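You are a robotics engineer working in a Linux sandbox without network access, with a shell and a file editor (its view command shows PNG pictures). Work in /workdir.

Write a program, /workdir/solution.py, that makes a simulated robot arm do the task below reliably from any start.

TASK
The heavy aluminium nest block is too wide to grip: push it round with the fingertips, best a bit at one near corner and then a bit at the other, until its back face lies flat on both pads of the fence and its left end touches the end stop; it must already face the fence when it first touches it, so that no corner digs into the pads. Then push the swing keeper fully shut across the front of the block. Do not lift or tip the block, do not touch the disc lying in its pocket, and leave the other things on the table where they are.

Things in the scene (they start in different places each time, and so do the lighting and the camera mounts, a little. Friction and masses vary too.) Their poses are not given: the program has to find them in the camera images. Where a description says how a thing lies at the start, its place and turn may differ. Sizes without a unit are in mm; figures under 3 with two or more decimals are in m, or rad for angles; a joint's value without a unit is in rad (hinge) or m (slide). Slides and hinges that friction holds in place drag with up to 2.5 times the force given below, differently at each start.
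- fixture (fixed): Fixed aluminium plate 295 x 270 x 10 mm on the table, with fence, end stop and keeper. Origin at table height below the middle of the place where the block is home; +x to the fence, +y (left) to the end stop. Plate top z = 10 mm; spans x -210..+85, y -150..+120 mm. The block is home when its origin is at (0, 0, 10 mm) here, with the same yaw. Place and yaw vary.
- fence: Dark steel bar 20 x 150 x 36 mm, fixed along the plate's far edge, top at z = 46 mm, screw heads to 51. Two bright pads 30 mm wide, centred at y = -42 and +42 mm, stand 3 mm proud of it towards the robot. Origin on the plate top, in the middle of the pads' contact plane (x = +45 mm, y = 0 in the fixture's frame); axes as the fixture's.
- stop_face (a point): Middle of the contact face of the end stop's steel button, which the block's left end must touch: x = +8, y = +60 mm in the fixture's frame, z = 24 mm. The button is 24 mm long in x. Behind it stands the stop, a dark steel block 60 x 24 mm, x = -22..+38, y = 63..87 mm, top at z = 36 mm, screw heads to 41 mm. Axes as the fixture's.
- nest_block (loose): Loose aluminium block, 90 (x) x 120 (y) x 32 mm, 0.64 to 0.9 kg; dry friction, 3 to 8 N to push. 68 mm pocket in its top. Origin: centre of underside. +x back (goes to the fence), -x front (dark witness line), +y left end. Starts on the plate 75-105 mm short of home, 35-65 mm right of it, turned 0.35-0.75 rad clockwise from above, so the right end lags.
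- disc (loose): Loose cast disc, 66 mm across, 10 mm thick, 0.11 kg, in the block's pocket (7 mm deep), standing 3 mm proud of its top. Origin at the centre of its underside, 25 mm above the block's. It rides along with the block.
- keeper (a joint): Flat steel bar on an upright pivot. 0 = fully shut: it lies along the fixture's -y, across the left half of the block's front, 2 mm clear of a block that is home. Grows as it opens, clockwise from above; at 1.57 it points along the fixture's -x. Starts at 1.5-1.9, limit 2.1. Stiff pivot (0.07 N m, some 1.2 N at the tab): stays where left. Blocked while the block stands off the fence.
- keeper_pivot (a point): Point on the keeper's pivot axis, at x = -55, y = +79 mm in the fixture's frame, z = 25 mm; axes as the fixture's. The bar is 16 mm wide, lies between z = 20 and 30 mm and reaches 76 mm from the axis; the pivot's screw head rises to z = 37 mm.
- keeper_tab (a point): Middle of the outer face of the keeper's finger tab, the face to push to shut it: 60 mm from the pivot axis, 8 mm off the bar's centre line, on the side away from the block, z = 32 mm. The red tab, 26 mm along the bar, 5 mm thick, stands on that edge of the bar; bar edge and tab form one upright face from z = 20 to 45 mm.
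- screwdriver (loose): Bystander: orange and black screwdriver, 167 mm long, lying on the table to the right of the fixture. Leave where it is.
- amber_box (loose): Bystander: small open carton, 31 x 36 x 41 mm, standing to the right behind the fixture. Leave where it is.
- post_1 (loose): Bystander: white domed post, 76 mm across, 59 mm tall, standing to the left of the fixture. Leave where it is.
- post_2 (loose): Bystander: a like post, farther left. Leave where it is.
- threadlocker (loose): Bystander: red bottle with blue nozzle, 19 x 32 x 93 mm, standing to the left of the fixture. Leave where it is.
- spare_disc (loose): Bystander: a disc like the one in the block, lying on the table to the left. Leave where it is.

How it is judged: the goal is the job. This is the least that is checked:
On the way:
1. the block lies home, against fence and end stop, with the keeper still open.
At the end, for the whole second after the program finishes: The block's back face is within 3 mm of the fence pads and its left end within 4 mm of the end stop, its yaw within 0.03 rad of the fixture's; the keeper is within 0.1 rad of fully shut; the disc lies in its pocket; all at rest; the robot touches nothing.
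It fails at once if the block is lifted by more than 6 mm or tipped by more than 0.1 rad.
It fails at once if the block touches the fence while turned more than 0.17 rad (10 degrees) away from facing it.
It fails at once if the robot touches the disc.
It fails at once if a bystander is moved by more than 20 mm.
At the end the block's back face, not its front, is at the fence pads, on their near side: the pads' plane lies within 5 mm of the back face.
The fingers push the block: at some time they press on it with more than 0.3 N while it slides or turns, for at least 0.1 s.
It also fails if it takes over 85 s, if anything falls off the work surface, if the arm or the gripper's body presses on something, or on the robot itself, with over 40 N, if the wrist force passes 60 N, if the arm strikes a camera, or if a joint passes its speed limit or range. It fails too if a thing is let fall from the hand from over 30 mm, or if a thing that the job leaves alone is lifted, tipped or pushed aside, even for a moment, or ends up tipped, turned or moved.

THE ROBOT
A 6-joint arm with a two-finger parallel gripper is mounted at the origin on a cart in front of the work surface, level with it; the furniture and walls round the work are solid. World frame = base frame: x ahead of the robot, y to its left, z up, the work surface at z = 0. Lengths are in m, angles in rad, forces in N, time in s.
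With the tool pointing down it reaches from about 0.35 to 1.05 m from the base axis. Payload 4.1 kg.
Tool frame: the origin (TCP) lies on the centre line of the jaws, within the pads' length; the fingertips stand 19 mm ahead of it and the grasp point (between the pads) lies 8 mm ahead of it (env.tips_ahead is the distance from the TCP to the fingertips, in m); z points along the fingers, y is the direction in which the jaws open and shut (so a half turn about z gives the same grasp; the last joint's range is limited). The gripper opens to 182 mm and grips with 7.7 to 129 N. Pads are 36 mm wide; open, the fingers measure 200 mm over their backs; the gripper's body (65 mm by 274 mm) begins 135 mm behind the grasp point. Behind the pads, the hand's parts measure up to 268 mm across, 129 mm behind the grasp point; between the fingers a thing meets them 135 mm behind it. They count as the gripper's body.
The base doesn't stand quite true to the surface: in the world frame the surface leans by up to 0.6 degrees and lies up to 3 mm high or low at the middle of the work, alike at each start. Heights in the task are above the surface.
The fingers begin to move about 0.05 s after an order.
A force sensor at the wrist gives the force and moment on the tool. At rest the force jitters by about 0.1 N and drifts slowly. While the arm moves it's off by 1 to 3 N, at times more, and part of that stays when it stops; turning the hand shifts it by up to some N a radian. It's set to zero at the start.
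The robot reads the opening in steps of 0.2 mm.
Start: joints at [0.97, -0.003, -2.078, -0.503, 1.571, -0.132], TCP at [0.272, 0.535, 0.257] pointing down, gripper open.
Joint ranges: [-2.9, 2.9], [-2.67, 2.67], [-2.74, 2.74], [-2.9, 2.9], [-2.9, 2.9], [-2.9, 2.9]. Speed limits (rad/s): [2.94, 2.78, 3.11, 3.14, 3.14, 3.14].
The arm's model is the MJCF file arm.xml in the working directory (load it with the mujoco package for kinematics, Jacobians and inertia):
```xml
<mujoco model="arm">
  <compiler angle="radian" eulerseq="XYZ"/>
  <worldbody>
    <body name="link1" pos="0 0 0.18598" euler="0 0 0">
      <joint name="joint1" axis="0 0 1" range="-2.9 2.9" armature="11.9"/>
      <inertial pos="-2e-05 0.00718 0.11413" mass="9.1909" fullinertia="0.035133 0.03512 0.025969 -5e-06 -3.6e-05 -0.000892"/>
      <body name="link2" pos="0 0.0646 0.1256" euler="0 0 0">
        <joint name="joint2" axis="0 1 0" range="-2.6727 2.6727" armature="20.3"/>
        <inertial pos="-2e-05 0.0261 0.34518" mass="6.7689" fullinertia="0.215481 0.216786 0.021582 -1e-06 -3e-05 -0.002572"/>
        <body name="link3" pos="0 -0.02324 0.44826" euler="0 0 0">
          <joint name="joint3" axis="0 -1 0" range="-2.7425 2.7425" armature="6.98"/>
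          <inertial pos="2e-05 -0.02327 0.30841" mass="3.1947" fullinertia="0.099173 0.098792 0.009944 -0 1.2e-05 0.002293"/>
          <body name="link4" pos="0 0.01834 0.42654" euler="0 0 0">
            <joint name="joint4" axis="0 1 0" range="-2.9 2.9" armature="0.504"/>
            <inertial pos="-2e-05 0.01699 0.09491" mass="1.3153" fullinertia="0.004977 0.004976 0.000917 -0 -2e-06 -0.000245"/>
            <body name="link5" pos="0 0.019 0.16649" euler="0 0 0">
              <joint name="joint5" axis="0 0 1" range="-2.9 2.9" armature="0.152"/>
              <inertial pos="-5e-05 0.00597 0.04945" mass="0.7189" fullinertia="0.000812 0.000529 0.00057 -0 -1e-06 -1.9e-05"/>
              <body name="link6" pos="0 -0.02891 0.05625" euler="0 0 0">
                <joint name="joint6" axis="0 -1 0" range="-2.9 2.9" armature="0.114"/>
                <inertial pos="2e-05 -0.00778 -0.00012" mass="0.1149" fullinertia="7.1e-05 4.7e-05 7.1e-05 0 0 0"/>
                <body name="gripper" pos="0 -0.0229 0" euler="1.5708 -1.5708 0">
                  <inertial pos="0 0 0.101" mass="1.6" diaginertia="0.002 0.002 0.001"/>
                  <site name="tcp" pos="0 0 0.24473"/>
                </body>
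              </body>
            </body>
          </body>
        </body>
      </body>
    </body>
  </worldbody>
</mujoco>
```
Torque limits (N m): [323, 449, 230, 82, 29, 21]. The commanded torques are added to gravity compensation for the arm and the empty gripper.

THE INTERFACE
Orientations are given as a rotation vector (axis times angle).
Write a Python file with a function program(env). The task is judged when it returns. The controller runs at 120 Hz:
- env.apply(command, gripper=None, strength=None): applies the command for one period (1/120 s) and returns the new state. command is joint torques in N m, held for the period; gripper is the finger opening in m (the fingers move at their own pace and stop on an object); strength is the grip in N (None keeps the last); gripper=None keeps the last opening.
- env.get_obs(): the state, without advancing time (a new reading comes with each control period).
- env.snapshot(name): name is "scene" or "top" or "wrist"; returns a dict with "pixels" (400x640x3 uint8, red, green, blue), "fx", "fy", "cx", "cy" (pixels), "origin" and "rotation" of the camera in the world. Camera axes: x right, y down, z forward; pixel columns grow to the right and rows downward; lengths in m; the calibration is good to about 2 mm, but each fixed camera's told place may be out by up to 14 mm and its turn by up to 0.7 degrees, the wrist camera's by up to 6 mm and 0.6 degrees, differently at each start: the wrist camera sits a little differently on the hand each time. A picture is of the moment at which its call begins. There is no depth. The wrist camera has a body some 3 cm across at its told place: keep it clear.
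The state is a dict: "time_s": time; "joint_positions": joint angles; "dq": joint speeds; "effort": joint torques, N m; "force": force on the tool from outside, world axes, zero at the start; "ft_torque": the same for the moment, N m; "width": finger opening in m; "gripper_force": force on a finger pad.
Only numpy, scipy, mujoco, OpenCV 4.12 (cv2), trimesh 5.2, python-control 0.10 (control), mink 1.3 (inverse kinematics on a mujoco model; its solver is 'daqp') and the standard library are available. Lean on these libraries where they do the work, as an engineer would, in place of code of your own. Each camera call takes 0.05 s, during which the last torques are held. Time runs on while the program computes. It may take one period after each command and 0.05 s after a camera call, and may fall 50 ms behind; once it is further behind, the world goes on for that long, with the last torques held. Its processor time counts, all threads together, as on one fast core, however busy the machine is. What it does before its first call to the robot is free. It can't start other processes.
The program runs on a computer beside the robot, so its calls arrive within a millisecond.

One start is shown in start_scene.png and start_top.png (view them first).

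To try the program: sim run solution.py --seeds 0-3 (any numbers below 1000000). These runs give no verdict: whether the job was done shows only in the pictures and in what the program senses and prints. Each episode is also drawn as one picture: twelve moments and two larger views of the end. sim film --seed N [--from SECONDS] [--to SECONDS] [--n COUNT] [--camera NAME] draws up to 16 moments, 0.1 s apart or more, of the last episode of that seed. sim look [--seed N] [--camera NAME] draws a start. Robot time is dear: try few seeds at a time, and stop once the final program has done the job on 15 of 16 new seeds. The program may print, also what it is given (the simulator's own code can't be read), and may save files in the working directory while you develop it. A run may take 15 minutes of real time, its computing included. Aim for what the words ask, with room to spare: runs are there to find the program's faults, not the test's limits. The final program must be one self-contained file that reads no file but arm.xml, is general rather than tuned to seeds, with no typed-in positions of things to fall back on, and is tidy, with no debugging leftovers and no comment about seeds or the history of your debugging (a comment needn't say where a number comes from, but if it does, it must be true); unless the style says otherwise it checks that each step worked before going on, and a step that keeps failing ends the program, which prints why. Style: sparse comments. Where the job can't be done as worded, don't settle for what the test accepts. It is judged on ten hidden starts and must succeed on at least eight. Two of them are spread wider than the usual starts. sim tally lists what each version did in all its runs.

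View /workdir/start_scene.png

View /workdir/start_top.png

```bash
cd /workdir; ls -la; cat arm.xml | head -5; sim --help; nproc; python -V
```

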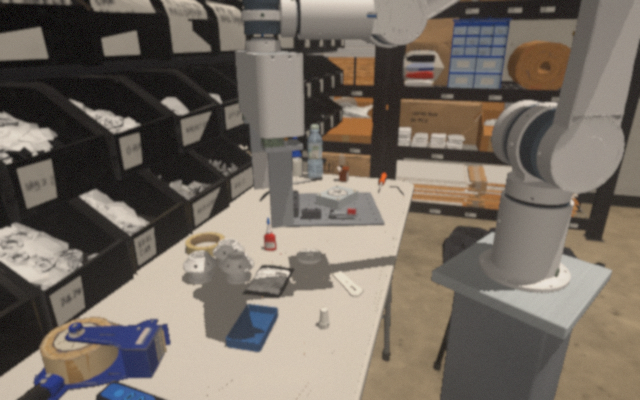

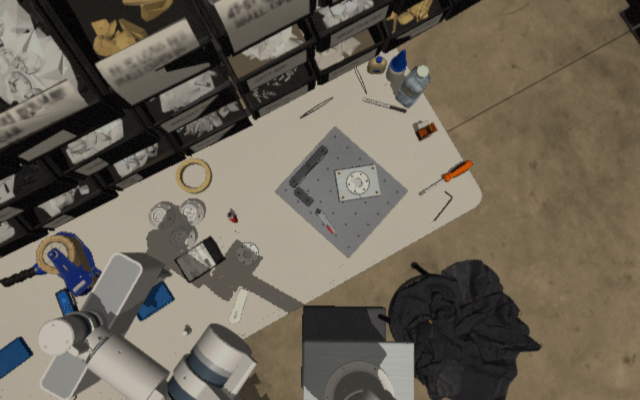

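```text
total 804
drwxr-xr-x  3 agent agent   4096 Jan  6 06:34 .
drwxr-xr-x 23 root  root    4096 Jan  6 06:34 ..
-rw-r--r--  1 agent agent   2097 Jan  1  1970 arm.xml
drwxr-xr-x  2 agent agent   4096 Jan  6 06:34 pics
-rw-r--r--  1 agent agent 404847 Jan  1  1970 start_scene.png
-rw-r--r--  1 agent agent 397623 Jan  1  1970 start_top.png
<mujoco model="arm">
  <compiler angle="radian" eulerseq="XYZ"/>
  <worldbody>
    <body name="link1" pos="0 0 0.18598" euler="0 0 0">
      <joint name="joint1" axis="0 0 1" range="-2.9 2.9" armature="11.9"/>
usage: sim [-h] {run,look,film,tally} ...

positional arguments:
  {run,look,film,tally}

options:
  -h, --help            show this help message and exit
4
Python 3.13.15
```

```bash
cd /workdir; sim run --help; sim look --help; sim film --help; sim tally --help; ls pics; sim look --seed 1 --camera wrist; sim look --seed 1 --camera top;  sim look --seed 2 --camera top; sim look --seed 3 --camera top; ls pics
```

```text
usage: sim run [-h] [--seeds SEEDS] [--film] program

positional arguments:
  program

options:
  -h, --help     show this help message and exit
  --seeds SEEDS
  --film
usage: sim look [-h] [--seed SEED] [--camera CAMERA]

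options:
  -h, --help       show this help message and exit
  --seed SEED
  --camera CAMERA
usage: sim film [-h] [--seed SEED] [--from START] [--to STOP] [--n N]
                [--camera CAMERA]

options:
  -h, --help       show this help message and exit
  --seed SEED
  --from START
  --to STOP
  --n N
  --camera CAMERA
usage: sim tally [-h] [program]

positional arguments:
  program

options:
  -h, --help  show this help message and exit
picture: /workdir/pics/look_1.png
picture: /workdir/pics/look_2.png
picture: /workdir/pics/look_3.png
picture: /workdir/pics/look_4.png
look_1.png
look_2.png
look_3.png
look_4.png
```

View /workdir/pics/look_1.png

View /workdir/pics/look_2.png

View /workdir/pics/look_3.png

View /workdir/pics/look_4.png

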